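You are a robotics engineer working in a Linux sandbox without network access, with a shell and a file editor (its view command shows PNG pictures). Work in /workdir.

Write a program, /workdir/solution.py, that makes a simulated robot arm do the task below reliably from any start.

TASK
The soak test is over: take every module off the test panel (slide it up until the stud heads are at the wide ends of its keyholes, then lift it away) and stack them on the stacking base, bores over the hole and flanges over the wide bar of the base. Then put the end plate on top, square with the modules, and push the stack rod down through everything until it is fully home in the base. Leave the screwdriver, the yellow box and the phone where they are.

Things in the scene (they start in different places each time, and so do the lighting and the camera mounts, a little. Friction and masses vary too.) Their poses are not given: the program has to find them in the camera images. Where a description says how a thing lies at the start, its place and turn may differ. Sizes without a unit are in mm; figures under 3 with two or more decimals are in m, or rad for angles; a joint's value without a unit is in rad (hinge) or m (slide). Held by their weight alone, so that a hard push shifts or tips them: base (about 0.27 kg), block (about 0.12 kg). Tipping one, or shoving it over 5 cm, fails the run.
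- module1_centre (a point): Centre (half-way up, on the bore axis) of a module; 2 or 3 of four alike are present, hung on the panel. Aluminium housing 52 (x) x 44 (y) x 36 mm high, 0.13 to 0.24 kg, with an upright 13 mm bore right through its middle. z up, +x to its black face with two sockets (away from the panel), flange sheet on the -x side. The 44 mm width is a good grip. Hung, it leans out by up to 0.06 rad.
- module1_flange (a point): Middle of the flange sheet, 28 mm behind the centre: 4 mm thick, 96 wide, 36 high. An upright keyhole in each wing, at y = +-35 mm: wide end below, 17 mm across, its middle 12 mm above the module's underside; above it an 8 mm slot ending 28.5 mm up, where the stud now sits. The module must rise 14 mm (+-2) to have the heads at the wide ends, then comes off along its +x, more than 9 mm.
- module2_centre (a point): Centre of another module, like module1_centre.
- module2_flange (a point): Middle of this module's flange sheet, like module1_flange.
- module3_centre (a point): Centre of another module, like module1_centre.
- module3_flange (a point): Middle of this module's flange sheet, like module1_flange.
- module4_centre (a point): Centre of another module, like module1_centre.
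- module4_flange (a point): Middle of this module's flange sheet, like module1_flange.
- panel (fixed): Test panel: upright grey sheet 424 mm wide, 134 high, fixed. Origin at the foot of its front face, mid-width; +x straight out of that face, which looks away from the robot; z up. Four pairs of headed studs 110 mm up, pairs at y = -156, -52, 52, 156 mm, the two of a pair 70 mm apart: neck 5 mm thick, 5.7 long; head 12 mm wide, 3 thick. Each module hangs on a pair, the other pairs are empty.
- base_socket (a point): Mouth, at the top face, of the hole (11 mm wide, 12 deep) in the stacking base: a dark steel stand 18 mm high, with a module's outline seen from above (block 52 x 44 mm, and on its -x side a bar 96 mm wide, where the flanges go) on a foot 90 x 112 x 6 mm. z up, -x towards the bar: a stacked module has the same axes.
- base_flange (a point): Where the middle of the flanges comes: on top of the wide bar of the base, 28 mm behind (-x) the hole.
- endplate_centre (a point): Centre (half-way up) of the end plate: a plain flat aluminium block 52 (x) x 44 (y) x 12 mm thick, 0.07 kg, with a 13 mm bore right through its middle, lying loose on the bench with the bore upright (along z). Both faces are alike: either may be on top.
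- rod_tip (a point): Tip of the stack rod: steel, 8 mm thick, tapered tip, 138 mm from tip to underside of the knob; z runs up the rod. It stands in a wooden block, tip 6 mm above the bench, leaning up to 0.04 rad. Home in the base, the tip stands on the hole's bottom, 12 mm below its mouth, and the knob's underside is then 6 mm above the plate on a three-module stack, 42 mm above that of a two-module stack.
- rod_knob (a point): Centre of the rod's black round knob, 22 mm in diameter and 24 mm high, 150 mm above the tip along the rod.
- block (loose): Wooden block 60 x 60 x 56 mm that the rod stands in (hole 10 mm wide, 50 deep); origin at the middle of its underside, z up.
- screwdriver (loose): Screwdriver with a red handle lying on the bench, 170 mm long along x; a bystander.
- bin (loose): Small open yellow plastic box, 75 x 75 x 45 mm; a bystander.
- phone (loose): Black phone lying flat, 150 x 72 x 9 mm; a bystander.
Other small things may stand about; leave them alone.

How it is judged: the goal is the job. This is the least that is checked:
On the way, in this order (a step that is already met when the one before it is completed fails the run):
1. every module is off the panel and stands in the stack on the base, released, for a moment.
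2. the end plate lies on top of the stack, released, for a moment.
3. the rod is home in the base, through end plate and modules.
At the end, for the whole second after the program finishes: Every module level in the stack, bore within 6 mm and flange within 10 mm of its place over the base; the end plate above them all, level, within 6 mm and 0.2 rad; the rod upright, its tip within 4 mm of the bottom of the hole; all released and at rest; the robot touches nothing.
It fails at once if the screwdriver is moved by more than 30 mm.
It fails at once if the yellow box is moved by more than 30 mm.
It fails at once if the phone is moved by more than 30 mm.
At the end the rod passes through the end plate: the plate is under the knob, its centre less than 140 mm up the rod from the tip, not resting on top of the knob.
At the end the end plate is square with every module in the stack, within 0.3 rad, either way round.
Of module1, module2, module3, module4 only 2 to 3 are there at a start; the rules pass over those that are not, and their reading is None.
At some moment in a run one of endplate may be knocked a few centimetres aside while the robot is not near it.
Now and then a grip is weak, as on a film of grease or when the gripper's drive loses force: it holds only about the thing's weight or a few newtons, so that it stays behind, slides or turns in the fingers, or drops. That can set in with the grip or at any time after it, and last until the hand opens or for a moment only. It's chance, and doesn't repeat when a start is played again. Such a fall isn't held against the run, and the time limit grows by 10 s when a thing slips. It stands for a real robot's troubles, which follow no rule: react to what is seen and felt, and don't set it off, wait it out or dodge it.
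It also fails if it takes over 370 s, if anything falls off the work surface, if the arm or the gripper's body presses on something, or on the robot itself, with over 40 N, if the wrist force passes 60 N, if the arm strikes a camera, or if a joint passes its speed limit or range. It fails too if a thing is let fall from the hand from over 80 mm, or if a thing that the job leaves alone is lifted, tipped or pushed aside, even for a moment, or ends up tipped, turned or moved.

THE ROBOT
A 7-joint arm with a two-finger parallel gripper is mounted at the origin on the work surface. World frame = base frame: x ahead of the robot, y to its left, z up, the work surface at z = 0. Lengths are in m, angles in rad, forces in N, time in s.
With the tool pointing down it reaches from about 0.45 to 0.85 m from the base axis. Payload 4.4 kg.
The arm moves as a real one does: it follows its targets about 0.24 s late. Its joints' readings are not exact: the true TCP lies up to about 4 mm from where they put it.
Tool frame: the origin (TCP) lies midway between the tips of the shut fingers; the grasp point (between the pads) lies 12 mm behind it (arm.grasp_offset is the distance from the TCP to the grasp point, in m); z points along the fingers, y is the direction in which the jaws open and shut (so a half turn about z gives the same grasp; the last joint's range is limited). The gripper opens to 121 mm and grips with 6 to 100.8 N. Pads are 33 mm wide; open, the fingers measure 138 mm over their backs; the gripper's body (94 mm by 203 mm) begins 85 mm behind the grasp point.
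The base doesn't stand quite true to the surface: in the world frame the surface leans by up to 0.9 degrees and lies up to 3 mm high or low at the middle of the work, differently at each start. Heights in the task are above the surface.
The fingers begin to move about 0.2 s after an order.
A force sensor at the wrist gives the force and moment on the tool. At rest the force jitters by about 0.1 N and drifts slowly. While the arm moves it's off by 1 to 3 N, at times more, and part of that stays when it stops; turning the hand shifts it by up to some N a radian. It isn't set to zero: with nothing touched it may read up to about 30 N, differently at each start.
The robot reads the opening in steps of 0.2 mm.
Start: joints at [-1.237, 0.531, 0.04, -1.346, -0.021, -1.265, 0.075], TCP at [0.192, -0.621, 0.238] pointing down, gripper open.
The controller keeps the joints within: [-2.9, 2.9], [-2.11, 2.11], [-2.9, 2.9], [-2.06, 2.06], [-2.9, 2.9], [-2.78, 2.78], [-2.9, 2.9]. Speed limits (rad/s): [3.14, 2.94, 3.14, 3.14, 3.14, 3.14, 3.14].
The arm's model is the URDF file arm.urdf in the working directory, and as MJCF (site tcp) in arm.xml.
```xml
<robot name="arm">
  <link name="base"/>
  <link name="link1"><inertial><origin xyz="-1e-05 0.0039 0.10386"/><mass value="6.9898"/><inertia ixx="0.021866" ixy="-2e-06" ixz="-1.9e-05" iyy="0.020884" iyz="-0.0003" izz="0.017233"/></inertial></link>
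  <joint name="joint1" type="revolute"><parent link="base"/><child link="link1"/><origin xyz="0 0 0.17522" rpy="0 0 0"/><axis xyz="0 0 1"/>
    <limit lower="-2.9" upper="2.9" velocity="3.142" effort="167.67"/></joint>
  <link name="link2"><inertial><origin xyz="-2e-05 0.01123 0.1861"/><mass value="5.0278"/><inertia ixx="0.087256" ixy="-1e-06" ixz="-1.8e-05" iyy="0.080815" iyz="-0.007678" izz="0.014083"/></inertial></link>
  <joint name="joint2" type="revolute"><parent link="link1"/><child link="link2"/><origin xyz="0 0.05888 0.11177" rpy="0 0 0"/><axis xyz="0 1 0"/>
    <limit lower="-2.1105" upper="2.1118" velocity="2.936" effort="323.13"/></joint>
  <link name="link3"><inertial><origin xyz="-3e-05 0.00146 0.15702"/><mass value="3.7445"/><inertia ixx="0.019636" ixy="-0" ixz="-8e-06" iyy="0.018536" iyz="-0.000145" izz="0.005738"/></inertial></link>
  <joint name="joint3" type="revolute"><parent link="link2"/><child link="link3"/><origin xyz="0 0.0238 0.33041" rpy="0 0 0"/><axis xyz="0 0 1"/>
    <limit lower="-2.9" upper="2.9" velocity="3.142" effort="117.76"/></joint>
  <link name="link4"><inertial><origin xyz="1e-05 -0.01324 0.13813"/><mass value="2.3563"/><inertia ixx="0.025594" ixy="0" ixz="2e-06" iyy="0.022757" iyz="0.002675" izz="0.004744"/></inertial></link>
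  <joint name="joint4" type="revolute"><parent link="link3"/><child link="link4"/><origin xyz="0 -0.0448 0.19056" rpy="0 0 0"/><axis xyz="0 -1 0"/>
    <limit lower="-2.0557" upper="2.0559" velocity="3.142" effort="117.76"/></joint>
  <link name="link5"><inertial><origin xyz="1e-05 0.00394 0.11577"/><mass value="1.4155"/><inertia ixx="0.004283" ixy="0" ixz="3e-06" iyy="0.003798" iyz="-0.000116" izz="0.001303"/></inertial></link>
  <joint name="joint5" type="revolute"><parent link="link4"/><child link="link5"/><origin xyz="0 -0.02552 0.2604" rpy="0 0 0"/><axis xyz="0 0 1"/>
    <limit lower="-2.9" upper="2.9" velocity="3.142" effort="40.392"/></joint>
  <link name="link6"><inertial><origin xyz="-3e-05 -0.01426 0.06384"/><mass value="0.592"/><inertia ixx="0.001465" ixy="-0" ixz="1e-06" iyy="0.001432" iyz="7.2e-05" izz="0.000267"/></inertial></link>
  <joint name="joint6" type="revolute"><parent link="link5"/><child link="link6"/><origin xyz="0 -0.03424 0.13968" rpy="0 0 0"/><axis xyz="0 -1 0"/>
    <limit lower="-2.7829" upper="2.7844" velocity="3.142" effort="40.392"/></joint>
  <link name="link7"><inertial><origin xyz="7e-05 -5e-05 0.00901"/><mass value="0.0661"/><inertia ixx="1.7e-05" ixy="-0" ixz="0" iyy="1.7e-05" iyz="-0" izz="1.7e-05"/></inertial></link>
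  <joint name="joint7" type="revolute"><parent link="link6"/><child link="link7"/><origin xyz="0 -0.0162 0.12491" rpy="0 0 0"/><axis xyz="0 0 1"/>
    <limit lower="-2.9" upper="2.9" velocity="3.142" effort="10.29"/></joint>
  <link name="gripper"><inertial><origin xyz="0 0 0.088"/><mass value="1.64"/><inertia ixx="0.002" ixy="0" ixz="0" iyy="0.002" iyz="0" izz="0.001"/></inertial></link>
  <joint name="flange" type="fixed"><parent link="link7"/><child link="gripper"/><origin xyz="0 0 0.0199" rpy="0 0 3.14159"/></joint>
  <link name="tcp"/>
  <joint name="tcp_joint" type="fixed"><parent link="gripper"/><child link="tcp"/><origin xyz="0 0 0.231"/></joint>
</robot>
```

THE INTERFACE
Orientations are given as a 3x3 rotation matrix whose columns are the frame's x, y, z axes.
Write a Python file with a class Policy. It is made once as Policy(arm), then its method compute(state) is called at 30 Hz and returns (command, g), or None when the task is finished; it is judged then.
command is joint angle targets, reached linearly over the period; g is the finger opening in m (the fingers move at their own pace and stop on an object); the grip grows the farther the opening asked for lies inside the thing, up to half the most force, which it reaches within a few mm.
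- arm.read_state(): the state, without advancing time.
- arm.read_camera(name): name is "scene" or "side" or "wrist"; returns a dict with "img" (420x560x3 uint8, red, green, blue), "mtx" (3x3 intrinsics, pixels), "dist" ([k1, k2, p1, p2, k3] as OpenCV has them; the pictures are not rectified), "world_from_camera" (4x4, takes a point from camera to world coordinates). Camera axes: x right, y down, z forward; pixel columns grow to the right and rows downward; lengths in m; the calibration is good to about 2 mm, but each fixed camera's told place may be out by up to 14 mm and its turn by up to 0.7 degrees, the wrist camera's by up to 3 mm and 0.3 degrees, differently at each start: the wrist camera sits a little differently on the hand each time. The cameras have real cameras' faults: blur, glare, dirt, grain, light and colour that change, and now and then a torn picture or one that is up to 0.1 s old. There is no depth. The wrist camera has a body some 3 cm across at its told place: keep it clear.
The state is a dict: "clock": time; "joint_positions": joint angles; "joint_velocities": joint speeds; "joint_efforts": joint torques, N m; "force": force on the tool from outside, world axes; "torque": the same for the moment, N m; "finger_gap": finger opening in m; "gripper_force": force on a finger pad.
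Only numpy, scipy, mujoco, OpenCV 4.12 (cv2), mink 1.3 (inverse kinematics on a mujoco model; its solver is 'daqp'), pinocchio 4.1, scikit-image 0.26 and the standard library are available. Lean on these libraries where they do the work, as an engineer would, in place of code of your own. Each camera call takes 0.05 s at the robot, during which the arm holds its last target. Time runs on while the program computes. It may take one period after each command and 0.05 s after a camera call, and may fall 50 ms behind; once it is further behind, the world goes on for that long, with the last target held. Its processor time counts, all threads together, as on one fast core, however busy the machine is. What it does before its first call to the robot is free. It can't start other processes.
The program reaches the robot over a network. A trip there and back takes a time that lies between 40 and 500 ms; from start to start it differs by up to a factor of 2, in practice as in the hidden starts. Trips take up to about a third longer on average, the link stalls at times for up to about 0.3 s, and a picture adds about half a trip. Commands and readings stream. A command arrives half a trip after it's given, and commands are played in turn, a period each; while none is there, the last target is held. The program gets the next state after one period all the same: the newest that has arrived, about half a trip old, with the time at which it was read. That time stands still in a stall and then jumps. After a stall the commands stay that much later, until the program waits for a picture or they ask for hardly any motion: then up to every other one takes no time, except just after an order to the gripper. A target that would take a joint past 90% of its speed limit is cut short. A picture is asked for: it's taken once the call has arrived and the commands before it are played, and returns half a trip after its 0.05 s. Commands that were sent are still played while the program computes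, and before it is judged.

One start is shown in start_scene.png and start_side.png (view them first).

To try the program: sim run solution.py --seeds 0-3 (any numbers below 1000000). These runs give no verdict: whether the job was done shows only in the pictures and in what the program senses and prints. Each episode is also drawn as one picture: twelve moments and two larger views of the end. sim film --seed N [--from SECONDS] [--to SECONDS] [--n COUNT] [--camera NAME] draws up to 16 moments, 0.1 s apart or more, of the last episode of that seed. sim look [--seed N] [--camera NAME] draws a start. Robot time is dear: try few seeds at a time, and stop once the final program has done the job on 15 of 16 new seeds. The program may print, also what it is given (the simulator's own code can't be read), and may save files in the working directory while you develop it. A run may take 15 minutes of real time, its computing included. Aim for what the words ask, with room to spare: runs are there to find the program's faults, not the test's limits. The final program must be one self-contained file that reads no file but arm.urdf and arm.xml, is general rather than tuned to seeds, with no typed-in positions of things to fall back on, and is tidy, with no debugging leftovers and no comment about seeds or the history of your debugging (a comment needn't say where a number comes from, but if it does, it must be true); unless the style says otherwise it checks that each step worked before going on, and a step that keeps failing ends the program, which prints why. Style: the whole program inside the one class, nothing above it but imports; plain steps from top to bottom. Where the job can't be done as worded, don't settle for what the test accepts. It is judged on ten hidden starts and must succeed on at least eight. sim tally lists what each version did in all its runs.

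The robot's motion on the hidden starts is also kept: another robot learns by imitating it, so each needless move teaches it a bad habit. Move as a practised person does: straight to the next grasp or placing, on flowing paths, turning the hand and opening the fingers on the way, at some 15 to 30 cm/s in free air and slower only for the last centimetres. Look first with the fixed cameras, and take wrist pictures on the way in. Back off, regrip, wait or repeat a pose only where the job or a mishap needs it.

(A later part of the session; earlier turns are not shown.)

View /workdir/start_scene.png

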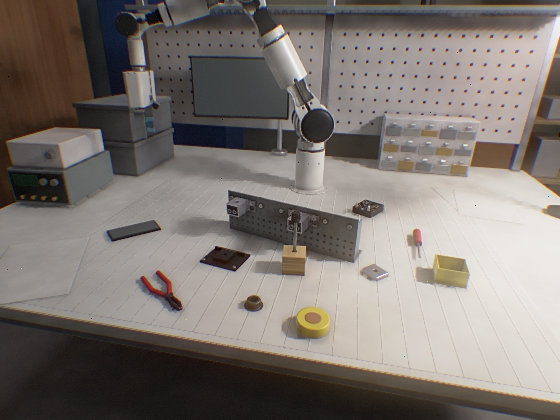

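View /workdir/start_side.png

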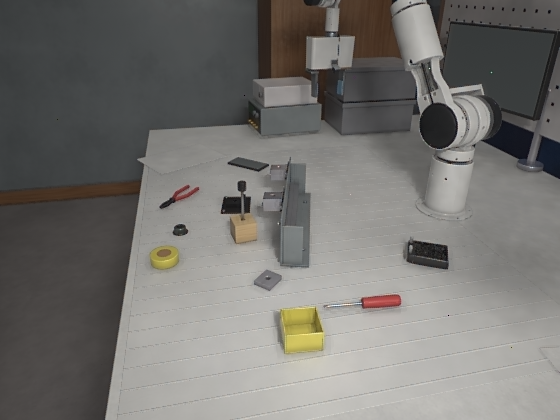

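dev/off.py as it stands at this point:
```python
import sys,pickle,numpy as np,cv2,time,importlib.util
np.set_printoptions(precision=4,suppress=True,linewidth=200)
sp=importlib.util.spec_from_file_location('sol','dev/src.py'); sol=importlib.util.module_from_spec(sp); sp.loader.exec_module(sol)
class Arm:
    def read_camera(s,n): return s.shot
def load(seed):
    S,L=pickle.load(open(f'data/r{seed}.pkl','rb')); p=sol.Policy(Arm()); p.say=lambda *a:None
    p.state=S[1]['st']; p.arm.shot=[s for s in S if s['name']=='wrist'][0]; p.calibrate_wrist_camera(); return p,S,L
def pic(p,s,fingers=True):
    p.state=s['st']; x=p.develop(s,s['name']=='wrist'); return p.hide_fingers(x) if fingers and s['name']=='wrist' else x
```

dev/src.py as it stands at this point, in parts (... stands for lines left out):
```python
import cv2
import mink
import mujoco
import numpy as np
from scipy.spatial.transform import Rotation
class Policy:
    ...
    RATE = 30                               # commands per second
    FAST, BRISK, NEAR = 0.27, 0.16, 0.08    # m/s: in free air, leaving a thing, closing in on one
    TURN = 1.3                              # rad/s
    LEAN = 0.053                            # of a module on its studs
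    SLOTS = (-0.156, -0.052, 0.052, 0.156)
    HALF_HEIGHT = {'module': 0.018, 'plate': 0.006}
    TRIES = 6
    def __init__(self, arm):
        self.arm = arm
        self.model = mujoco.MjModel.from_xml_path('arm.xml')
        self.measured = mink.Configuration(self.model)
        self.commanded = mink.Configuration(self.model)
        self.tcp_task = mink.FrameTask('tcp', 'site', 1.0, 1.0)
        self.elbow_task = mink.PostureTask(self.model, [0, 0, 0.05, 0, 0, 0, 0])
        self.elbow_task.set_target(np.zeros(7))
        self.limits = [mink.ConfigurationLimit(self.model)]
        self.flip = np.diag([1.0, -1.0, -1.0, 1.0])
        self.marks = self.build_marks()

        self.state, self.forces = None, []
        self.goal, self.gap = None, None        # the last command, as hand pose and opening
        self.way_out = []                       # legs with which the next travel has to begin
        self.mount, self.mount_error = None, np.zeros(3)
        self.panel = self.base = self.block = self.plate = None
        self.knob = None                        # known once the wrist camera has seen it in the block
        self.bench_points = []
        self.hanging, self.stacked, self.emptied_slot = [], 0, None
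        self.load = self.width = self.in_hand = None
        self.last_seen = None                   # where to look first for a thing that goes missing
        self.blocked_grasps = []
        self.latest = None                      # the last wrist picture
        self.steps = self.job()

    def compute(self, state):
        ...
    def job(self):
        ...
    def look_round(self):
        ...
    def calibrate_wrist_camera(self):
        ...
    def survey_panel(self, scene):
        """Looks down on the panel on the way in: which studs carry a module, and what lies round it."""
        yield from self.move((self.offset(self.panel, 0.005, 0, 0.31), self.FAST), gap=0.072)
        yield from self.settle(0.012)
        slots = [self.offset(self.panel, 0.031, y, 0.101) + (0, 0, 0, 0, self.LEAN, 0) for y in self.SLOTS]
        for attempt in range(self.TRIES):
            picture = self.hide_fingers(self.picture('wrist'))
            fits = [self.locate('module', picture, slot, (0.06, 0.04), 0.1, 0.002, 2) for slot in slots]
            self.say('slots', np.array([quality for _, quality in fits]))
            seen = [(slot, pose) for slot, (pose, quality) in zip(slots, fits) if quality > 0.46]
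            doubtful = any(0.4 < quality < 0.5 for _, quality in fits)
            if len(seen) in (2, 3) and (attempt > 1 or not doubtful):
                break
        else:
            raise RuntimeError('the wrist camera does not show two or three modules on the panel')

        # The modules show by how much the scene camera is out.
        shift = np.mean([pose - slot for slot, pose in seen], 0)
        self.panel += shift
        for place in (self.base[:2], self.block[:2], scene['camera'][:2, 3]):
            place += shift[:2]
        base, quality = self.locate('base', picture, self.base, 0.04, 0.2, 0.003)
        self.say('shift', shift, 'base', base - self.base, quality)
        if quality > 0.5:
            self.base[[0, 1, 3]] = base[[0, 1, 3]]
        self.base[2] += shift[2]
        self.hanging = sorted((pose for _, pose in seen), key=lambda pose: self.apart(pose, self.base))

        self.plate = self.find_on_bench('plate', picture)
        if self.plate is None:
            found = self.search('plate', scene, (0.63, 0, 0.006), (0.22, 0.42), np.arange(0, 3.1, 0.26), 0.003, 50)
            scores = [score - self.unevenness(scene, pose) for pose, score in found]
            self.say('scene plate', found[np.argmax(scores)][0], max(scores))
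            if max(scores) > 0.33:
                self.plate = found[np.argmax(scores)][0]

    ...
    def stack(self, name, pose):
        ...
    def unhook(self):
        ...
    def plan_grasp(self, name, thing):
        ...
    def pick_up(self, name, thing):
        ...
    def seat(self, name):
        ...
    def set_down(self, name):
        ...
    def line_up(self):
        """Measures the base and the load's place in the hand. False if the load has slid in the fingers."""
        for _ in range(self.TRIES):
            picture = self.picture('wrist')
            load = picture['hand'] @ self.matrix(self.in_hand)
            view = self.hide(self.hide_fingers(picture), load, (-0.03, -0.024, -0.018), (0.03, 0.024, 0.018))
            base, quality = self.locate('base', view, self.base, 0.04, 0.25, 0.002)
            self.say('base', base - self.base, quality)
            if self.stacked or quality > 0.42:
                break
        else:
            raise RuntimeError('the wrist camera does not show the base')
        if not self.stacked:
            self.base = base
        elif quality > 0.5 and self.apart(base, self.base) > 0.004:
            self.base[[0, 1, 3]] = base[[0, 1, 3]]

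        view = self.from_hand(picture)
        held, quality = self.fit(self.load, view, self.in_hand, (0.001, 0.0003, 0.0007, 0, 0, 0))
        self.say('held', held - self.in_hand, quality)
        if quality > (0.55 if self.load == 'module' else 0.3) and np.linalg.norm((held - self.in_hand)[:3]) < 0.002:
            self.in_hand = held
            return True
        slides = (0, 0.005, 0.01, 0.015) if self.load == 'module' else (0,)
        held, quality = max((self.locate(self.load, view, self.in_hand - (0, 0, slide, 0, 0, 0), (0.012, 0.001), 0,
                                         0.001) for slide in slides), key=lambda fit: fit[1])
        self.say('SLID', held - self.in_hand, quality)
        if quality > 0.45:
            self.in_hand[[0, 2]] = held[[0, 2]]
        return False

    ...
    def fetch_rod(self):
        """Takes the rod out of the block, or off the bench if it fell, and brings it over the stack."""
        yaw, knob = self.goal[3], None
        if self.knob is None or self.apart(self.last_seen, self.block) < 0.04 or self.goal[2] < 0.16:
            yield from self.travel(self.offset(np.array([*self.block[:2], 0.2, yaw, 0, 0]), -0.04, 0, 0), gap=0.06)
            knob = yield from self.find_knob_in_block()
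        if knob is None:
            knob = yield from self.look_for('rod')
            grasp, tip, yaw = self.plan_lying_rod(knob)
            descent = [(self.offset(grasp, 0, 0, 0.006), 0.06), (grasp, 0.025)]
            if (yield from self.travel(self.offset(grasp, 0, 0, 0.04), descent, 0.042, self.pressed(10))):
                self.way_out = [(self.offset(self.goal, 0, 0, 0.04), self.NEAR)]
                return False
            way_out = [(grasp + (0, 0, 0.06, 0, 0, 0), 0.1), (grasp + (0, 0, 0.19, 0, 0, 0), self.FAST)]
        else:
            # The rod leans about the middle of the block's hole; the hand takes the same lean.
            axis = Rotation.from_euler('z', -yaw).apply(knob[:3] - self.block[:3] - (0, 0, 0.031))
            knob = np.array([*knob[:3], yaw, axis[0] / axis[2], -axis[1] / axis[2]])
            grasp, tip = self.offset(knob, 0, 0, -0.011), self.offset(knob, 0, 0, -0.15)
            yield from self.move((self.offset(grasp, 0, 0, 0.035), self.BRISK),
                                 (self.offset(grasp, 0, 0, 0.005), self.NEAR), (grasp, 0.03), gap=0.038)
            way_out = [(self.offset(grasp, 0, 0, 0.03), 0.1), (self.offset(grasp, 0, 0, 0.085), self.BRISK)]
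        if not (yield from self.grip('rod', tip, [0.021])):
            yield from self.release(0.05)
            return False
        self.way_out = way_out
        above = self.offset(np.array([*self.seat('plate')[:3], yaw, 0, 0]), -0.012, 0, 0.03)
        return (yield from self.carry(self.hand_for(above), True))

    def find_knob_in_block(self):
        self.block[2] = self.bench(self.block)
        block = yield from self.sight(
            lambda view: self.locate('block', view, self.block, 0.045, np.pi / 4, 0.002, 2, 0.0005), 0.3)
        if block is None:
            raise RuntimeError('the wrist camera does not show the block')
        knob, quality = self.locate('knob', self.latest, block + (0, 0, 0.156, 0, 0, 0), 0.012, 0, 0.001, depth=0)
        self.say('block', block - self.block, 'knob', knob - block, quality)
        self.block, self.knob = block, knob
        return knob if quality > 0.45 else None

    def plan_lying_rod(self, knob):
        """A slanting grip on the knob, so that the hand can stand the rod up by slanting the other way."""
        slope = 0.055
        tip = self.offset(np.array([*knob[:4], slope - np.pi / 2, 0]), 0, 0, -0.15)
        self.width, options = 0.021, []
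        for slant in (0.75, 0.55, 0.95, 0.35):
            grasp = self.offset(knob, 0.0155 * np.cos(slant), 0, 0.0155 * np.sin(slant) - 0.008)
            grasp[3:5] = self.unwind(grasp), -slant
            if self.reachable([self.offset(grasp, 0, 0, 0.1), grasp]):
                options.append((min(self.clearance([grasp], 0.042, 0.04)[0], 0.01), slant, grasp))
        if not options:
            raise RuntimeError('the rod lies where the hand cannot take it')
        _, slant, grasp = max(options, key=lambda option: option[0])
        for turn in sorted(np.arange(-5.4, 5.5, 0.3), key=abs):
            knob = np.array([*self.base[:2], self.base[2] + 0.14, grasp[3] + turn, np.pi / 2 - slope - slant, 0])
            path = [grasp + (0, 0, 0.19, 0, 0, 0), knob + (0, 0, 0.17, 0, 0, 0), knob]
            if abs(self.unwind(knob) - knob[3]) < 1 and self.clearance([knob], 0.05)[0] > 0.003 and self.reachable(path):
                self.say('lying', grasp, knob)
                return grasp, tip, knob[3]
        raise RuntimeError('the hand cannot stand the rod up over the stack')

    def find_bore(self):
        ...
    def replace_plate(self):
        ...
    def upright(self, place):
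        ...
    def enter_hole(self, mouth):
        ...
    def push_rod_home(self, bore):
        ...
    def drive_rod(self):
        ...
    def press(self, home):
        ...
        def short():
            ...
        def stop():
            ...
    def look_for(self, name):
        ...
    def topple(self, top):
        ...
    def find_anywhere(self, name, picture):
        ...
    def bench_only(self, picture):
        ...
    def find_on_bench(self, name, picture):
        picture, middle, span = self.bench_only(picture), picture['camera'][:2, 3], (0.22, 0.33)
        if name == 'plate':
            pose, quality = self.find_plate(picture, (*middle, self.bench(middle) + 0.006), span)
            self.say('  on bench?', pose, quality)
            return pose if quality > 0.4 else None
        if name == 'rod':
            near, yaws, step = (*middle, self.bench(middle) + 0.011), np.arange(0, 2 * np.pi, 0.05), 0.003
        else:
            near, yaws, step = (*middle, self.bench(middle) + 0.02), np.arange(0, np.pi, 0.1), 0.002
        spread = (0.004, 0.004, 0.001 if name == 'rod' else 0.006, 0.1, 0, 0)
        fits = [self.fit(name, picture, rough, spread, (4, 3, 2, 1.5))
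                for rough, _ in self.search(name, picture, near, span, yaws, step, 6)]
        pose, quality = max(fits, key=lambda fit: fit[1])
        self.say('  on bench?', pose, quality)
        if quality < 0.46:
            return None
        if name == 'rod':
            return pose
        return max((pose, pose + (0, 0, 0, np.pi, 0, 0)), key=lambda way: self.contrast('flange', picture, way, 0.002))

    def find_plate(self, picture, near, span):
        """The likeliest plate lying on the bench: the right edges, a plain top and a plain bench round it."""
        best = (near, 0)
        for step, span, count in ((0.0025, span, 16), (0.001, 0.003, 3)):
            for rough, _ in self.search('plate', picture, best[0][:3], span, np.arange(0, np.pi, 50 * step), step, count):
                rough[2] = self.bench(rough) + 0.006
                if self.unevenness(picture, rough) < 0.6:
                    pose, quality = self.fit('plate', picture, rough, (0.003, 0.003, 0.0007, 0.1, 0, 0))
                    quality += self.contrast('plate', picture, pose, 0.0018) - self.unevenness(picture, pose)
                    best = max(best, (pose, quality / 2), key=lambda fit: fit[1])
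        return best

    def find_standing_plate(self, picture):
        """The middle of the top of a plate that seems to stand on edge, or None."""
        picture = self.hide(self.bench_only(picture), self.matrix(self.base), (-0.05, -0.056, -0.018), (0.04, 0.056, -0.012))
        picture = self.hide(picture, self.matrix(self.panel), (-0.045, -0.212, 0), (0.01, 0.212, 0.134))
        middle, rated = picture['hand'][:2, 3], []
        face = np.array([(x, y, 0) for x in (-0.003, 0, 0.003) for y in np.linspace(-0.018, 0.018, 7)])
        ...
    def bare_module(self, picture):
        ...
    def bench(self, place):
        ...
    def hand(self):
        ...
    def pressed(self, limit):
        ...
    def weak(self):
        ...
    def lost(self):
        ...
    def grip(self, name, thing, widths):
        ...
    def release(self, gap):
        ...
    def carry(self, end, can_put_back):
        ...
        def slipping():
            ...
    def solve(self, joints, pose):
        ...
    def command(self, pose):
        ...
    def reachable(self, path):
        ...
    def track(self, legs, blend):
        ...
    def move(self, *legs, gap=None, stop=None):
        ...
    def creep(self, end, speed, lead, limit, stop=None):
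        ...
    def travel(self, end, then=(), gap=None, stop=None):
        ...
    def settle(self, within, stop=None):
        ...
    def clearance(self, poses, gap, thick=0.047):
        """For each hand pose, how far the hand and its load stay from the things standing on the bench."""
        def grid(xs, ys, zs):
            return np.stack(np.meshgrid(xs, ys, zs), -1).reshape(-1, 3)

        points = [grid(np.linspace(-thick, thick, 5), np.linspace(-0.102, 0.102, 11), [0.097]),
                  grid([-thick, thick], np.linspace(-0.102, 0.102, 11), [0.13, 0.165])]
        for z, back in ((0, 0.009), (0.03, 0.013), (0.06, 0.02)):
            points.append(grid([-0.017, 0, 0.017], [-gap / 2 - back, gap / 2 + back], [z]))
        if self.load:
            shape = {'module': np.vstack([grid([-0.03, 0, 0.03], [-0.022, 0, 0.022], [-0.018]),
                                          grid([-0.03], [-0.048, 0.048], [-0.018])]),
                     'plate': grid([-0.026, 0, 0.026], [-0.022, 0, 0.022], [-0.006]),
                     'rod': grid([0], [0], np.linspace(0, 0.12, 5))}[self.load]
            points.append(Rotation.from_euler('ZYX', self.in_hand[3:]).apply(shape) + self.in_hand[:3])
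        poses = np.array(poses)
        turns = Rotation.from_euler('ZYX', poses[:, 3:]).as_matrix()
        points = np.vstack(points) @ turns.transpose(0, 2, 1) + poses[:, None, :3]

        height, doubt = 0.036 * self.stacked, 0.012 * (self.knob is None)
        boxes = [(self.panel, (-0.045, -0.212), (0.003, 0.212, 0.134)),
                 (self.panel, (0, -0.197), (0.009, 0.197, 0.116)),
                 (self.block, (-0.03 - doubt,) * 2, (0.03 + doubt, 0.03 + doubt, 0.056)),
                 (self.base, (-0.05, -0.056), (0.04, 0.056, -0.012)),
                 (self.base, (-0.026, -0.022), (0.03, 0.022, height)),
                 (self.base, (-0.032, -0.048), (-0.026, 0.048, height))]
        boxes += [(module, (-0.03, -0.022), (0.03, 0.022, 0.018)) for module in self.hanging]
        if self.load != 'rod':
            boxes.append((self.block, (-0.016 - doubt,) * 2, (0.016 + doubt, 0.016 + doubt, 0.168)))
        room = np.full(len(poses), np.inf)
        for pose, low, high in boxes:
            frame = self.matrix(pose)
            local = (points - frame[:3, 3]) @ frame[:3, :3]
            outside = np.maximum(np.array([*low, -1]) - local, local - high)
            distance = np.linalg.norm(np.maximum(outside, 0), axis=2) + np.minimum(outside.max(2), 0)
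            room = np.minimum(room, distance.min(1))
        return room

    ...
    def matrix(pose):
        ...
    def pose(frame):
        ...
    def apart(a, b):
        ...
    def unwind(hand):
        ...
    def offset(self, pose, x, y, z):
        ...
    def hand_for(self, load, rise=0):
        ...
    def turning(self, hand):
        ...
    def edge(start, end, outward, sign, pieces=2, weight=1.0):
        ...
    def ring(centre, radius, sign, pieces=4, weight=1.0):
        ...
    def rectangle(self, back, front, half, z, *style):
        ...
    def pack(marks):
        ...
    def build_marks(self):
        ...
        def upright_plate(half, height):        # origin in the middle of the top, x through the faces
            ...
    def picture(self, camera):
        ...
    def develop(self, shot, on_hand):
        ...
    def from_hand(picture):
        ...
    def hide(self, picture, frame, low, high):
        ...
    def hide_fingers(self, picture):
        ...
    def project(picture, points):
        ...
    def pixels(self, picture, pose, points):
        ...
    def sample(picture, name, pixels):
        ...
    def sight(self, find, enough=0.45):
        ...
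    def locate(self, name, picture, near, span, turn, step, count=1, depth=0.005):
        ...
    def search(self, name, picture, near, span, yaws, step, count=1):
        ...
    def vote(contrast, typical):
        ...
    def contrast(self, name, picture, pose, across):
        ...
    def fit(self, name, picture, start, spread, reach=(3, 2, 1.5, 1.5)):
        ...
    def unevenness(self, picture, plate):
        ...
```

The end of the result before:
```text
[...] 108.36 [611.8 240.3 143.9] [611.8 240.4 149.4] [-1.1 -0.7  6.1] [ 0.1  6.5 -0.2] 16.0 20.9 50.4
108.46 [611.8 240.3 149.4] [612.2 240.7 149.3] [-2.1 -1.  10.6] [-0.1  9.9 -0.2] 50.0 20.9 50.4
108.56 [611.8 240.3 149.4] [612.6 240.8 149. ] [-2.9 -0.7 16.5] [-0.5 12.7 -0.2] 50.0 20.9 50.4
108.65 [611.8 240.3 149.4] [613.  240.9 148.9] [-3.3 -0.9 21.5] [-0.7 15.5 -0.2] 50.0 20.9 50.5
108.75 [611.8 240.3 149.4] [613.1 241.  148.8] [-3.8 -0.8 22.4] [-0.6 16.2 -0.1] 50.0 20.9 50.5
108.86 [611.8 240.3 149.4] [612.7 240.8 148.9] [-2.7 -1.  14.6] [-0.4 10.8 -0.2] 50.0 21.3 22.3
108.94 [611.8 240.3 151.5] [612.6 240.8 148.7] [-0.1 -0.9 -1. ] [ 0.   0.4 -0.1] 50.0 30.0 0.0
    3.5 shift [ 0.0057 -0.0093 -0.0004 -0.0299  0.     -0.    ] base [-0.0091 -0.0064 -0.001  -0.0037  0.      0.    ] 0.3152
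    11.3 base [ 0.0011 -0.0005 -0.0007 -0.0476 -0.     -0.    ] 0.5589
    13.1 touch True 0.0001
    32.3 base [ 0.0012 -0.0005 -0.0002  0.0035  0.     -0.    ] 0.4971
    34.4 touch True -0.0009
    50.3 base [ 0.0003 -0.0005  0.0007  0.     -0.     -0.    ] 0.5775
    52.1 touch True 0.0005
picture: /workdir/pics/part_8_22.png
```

```bash
cd /workdir && python - <<'E'
s=open('dev/src.py').read()
def rep(a,b):
    global s
    assert s.count(a)==1,(s.count(a),a); s=s.replace(a,b)
rep("self.locate('base', picture, self.base, 0.04, 0.2, 0.003)","self.locate('base', picture, self.base, 0.04, 0.7, 0.003, 2)")
rep("self.locate('base', view, self.base, 0.04, 0.25, 0.002)","self.locate('base', view, self.base, 0.04, 0.2 if self.stacked else 0.7, 0.002, 2)")
rep("""        self.base[2] += shift[2]
""","""        self.base[2] += shift[2]
        block, quality = self.locate('block', picture, self.block, 0.04, np.pi / 4, 0.003, 2, 0.0005)
        self.say('block from above', block, block - self.block, quality)
        if quality > 0.42:
            self.block, self.block_doubt = block, 0.006
""")
rep("""        self.knob = None                        # known once the wrist camera has seen it in the block
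""","""        self.block_doubt = 0.016                # by how much the block's place may be out
""")
rep("if self.knob is None or self.apart(self.last_seen, self.block) < 0.04 or self.goal[2] < 0.16:","if self.block_doubt or self.apart(self.last_seen, self.block) < 0.04:")
rep("self.block, self.knob = block, knob","self.block, self.block_doubt = block, 0")
rep("height, doubt = 0.036 * self.stacked, 0.012 * (self.knob is None)","height, doubt = 0.036 * self.stacked, self.block_doubt")
rep("""            if self.reachable([self.offset(grasp, 0, 0, 0.1), grasp]):
                options.append((min(self.clearance([grasp], 0.042, 0.04)[0], 0.01), slant, grasp))
""","""            path = [self.offset(grasp, 0, 0, z) for z in (0.1, 0.04, 0)]
            room = self.clearance(path, 0.042, 0.04).min()
            if room > -0.002 and self.reachable(path):
                options.append((min(room, 0.01), slant, grasp))
""")
rep("for slant in (0.75, 0.55, 0.95, 0.35):","for slant in (0.75, 0.55, 0.95, 0.35, 0.2):")
rep("""                  grid([-thick, thick], np.linspace(-0.102, 0.102, 11), [0.13, 0.165])]
""","""                  grid([-thick, thick], np.linspace(-0.102, 0.102, 11), [0.13, 0.165]),
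                  grid([-0.06, 0.09], [-0.06, 0, 0.06], [0.2, 0.28, 0.36])]     # the wrist and its camera
""")
rep("""        spread = (0.004, 0.004, 0.001 if name == 'rod' else 0.006, 0.1, 0, 0)
        fits = [self.fit(name, picture, rough, spread, (4, 3, 2, 1.5))
                for rough, _ in self.search(name, picture, near, span, yaws, step, 6)]
        pose, quality = max(fits, key=lambda fit: fit[1])
        self.say('  on bench?', pose, quality)
        if quality < 0.46:
            return None
        if name == 'rod':
            return pose
        return max((pose, pose + (0, 0, 0, np.pi, 0, 0)), key=lambda way: self.contrast('flange', picture, way, 0.002))
""","XXX")
i=s.index("        if name == 'rod':\n            near, yaws"); j=s.index("XXX")+3
s=s[:i]+'''        if name == 'rod':
            return self.find_lying_rod(picture, (*middle, self.bench(middle) + 0.011), span)
        found = self.search(name, picture, (*middle, self.bench(middle) + 0.02), span, np.arange(0, np.pi, 0.1), 0.002, 6)
        fits = [self.fit(name, picture, rough, (0.004, 0.004, 0.006, 0.1, 0, 0), (4, 3, 2, 1.5)) for rough, _ in found]
        pose, quality = max(fits, key=lambda fit: fit[1])
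        self.say('  on bench?', pose, quality)
        if quality < 0.46:
            return None
        return max((pose, pose + (0, 0, 0, np.pi, 0, 0)), key=lambda way: self.contrast('flange', picture, way, 0.002))

    def find_lying_rod(self, picture, near, span):
        """The knob's pose, x towards the tip: a black knob at the end of a lighter shaft."""
        knob = np.array([(x, y, 0.008) for x in (-0.007, 0, 0.007) for y in (-0.006, 0, 0.006)])
        shaft = np.linspace((0.025, 0, 0), (0.135, 0, -0.004), 9)
        best = (None, 0.4)
        for rough, _ in self.search('rod', picture, near, span, np.arange(0, 2 * np.pi, 0.05), 0.003, 12):
            pose, quality = self.fit('rod', picture, rough, (0.004, 0.004, 0.002, 0.1, 0, 0), (4, 3, 2, 1.5))
            dark, light = (self.sample(picture, 'rod', self.pixels(picture, pose, part)).mean() for part in (knob, shaft))
            self.say('  rod?', pose, quality, dark - picture['level'], light - dark)
            if dark < picture['level'] - 0.6 and light > dark + 0.15:
                best = max(best, (pose, quality), key=lambda fit: fit[1])
        return best[0]
'''+s[j:]
open('dev/src.py','w').write(s)
E
cat > dev/t10.py <<'E'
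from off import *
p,S,L=load(22); 
fits=[f for s in S for f in s['fits']]
p.base=[f for f in fits if f[0]=='base' and f[2]>.5][1][1].copy(); p.stacked=2;p.bench_points=[f[1][:3]-(0,0,.101) for f in fits if f[0]=='module' and f[2]>.68 and abs(f[1][4]-.053)<.001]
p.say=lambda *a: print(*a) if a[2]>.3 else None
for s in S:
    if any(f[0]=='rod' for f in s['fits']): print(s['st']['clock'], p.find_on_bench('rod',pic(p,s)))
for sd in (10,11,12,13,14,15,16,17,18,19,20,21,22,23):
    p,S,L=load(sd); x=pic(p,S[0]); log=[]; p.say=lambda *a: log.append(a)
    p.arm.shot=S[0]; p.look_round(); s=S[2]; x=pic(p,s); fits=[f for s in S for f in s['fits']]
    b,q=p.locate('block',x,p.block+(-.01,-.01,0,0,0,0),.04,np.pi/4,.003,2,.0005); t=[f for f in fits if f[0]=='block' and f[2]>.4]
    bb,qq=p.locate('base',x,p.base+(-.01,-.01,0,0,0,0),.04,.7,.003,2); tb=[f for f in fits if f[0]=='base' and f[2]>.5]
    print(sd,round(q,2),(b-t[0][1])[[0,1,3]] if t else None,'| base',round(qq,2),(bb-tb[-1][1])[[0,1,3]] if tb else bb)
E
python dev/t10.py 2>&1 | grep -v Warn
```

```text
  rod? [ 0.616   0.0084  0.0116  4.664   0.     -0.    ] 0.4590476094902845 -0.7139797 0.29503584
  rod? [ 0.6264 -0.0105  0.0109  4.5509 -0.     -0.    ] 0.36249192431388594 -0.47517395 0.104104996
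  rod? [ 0.6095 -0.132   0.0108  1.4955 -0.      0.    ] 0.4610155736993117 -0.15218592 -0.40671873
  rod? [ 0.6045 -0.1637  0.0108  1.465  -0.      0.    ] 0.3830559118644115 -0.016088963 -0.4710536
  rod? [ 0.6157  0.0101  0.0115  2.6699 -0.     -0.    ] 0.3398089570604557 -0.68375206 nan
  rod? [ 0.6269 -0.0127  0.0105  2.5538  0.      0.    ] 0.3188115148450465 -0.42489004 0.30667067
  rod? [ 0.6125 -0.042   0.0108  4.6786  0.      0.    ] 0.32912706425787797 -0.3584013 0.059471607
61.8 [ 0.616   0.0084  0.0116  4.664   0.     -0.    ]
  rod? [ 0.6155  0.0086  0.0117  4.7049  0.     -0.    ] 0.3749122937586321 -0.68475485 0.25194502
  rod? [ 0.6264 -0.0112  0.0112  4.579   0.     -0.    ] 0.44961723692707417 -0.50465107 0.11156416
  rod? [ 0.6132 -0.1308  0.0107  1.5223 -0.      0.    ] 0.5019950337821035 -0.15635586 -0.39988995
  rod? [ 0.6097 -0.1633  0.0109  1.5008 -0.      0.    ] 0.3748047330934003 0.00618124 -0.49796152
  rod? [ 0.6145 -0.0428  0.0108  4.6968  0.      0.    ] 0.3111796515278142 -0.37689114 0.07798338
  rod? [ 0.6366 -0.2007  0.0113  1.8217 -0.      0.    ] 0.3070801359787069 -0.42586088 0.27663994
  rod? [ 0.6107 -0.0639  0.0109  4.8716  0.      0.    ] 0.3110123660598173 -0.30780554 0.11762285
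  rod? [ 0.6005 -0.2091  0.0107  1.4424 -0.      0.    ] 0.31594808448686956 -0.32615662 0.037959576
70.9 None
  rod? [ 0.6146  0.0087  0.0115  4.6639  0.     -0.    ] 0.4286845246925943 -0.66368437 0.4971137
  rod? [ 0.6171 -0.1308  0.0108  1.5509 -0.     -0.    ] 0.4714479928540036 -0.14590931 -0.40921974
  rod? [ 0.6269 -0.0163  0.0108  4.6024  0.     -0.    ] 0.4141505047604225 -0.434412 0.05624771
  rod? [ 0.618  -0.0978  0.0111  1.5471 -0.      0.    ] 0.30205033499687767 -0.20831347 -0.229949
  rod? [ 0.6151 -0.049   0.0106  4.7984 -0.      0.    ] 0.3389456477580791 -0.3434887 0.16685963
  rod? [ 0.6148 -0.1631  0.0109  1.534  -0.      0.    ] 0.4234193231451751 0.007581234 -0.5106497
  rod? [ 0.6362 -0.201   0.0111  1.7764 -0.      0.    ] 0.4045041357219561 -0.4223256 0.26589727
  rod? [ 0.6212  0.0271  0.0111  4.6807 -0.     -0.    ] 0.40323325200486393 0.052063942 -0.6196251
80.1417 [ 0.6146  0.0087  0.0115  4.6639  0.     -0.    ]
  rod? [ 0.6146  0.0089  0.0115  4.6629  0.     -0.    ] 0.41344935708669256 -0.6505418 0.47889948
  rod? [ 0.6171 -0.1324  0.0109  1.5503 -0.      0.    ] 0.4528909421150429 -0.15822458 -0.4003954
  rod? [ 0.6267 -0.0164  0.0108  4.605   0.     -0.    ] 0.3724677860226712 -0.43097496 0.052052498
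  rod? [ 0.6182 -0.0975  0.0111  1.5577 -0.      0.    ] 0.33043926839047477 -0.20548868 -0.23355627
  rod? [ 0.615  -0.049   0.0105  4.7983  0.      0.    ] 0.36476431691688443 -0.34635258 0.16455793
  rod? [ 0.614  -0.164   0.0109  1.5221 -0.      0.    ] 0.41310340949585583 0.0052404404 -0.503469
  rod? [ 0.6363 -0.202   0.0112  1.7783 -0.      0.    ] 0.38647844124599756 -0.42065144 0.26959372
  rod? [ 0.6122 -0.0809  0.0106  4.8455  0.      0.    ] 0.315189315948714 -0.2942834 0.07049608
  rod? [ 0.6209  0.0271  0.0109  4.6836 -0.     -0.    ] 0.39450839883229183 0.04890442 -0.61143017
  rod? [ 0.6127 -0.1839  0.011   1.5188 -0.      0.    ] 0.37097458293178026 -0.047012806 -0.36833334
87.65 [ 0.6146  0.0089  0.0115  4.6629  0.     -0.    ]
  rod? [0.6144 0.0102 0.0114 4.6675 0.     0.    ] 0.47882862451431946 -0.604877 0.502532
  rod? [ 0.6267 -0.008   0.0108  4.6091  0.     -0.    ] 0.3704282776860948 -0.3608384 0.09343004
  rod? [ 0.6137 -0.1685  0.0107  1.5214 -0.      0.    ] 0.4034520634371233 0.035524845 -0.34718227
  rod? [ 0.5638  0.1858  0.011   5.9388 -0.      0.    ] 0.3165172440195859 -0.5375285 0.37066364
  rod? [ 0.6174 -0.1037  0.0111  1.5336 -0.      0.    ] 0.41013726757019214 -0.074009895 -0.3347988
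  rod? [ 0.6156  0.0117  0.0112  2.8652  0.     -0.    ] 0.3771734473501876 -0.5986757 0.51776266
  rod? [ 0.6089 -0.2118  0.0107  1.4981  0.      0.    ] 0.36938308198893377 -0.20243359 0.01787901
89.35 [0.6144 0.0102 0.0114 4.6675 0.     0.    ]
10 0.24 [-0.0169 -0.0366 -0.0934] | base 0.64 [-0.0068  0.0036 -0.0018]
11 0.08 [-0.0135  0.0113 -1.0379] | base 0.72 [-0.0029  0.0006  0.0052]
12 0.29 None | base 0.8 [ 0.0005  0.0027 -0.0044]
13 0.37 [0.0005 0.0008 0.0225] | base 0.53 [-0.0074 -0.0087  0.0107]
14 0.0 [-0.044   0.0354  0.4264] | base 0.65 [-0.0006  0.0054 -0.001 ]
15 0.29 [-0.0104  0.0038  0.0773] | base 0.58 [-0.0066 -0.0006  0.0059]
16 0.44 [-0.0065 -0.014   0.0076] | base 0.77 [-0.0015  0.0016 -0.002 ]
17 0.0 [-0.0549 -0.0509 -0.6362] | base 0.68 [-0.0084 -0.0034  0.0012]
18 0.26 [-0.0016  0.0017  0.0291] | base 0.21 [-0.0355  0.0068 -0.3604]
19 0.44 [0.0016 0.0005 0.0151] | base 0.47 [-0.0038 -0.003   0.0018]
20 0.3 [-0.0065 -0.0011 -0.0076] | base 0.7 [-0.0017  0.0009  0.0038]
21 0.33 None | base 0.53 [0.0027 0.0025 0.    ]
22 0.37 [0.0015 0.0015 0.0077] | base 0.31 [-0.0106 -0.0056  0.0448]
23 0.3 None | base 0.73 [ 0.6634 -0.0233  0.0261  0.2427 -0.     -0.    ]
```

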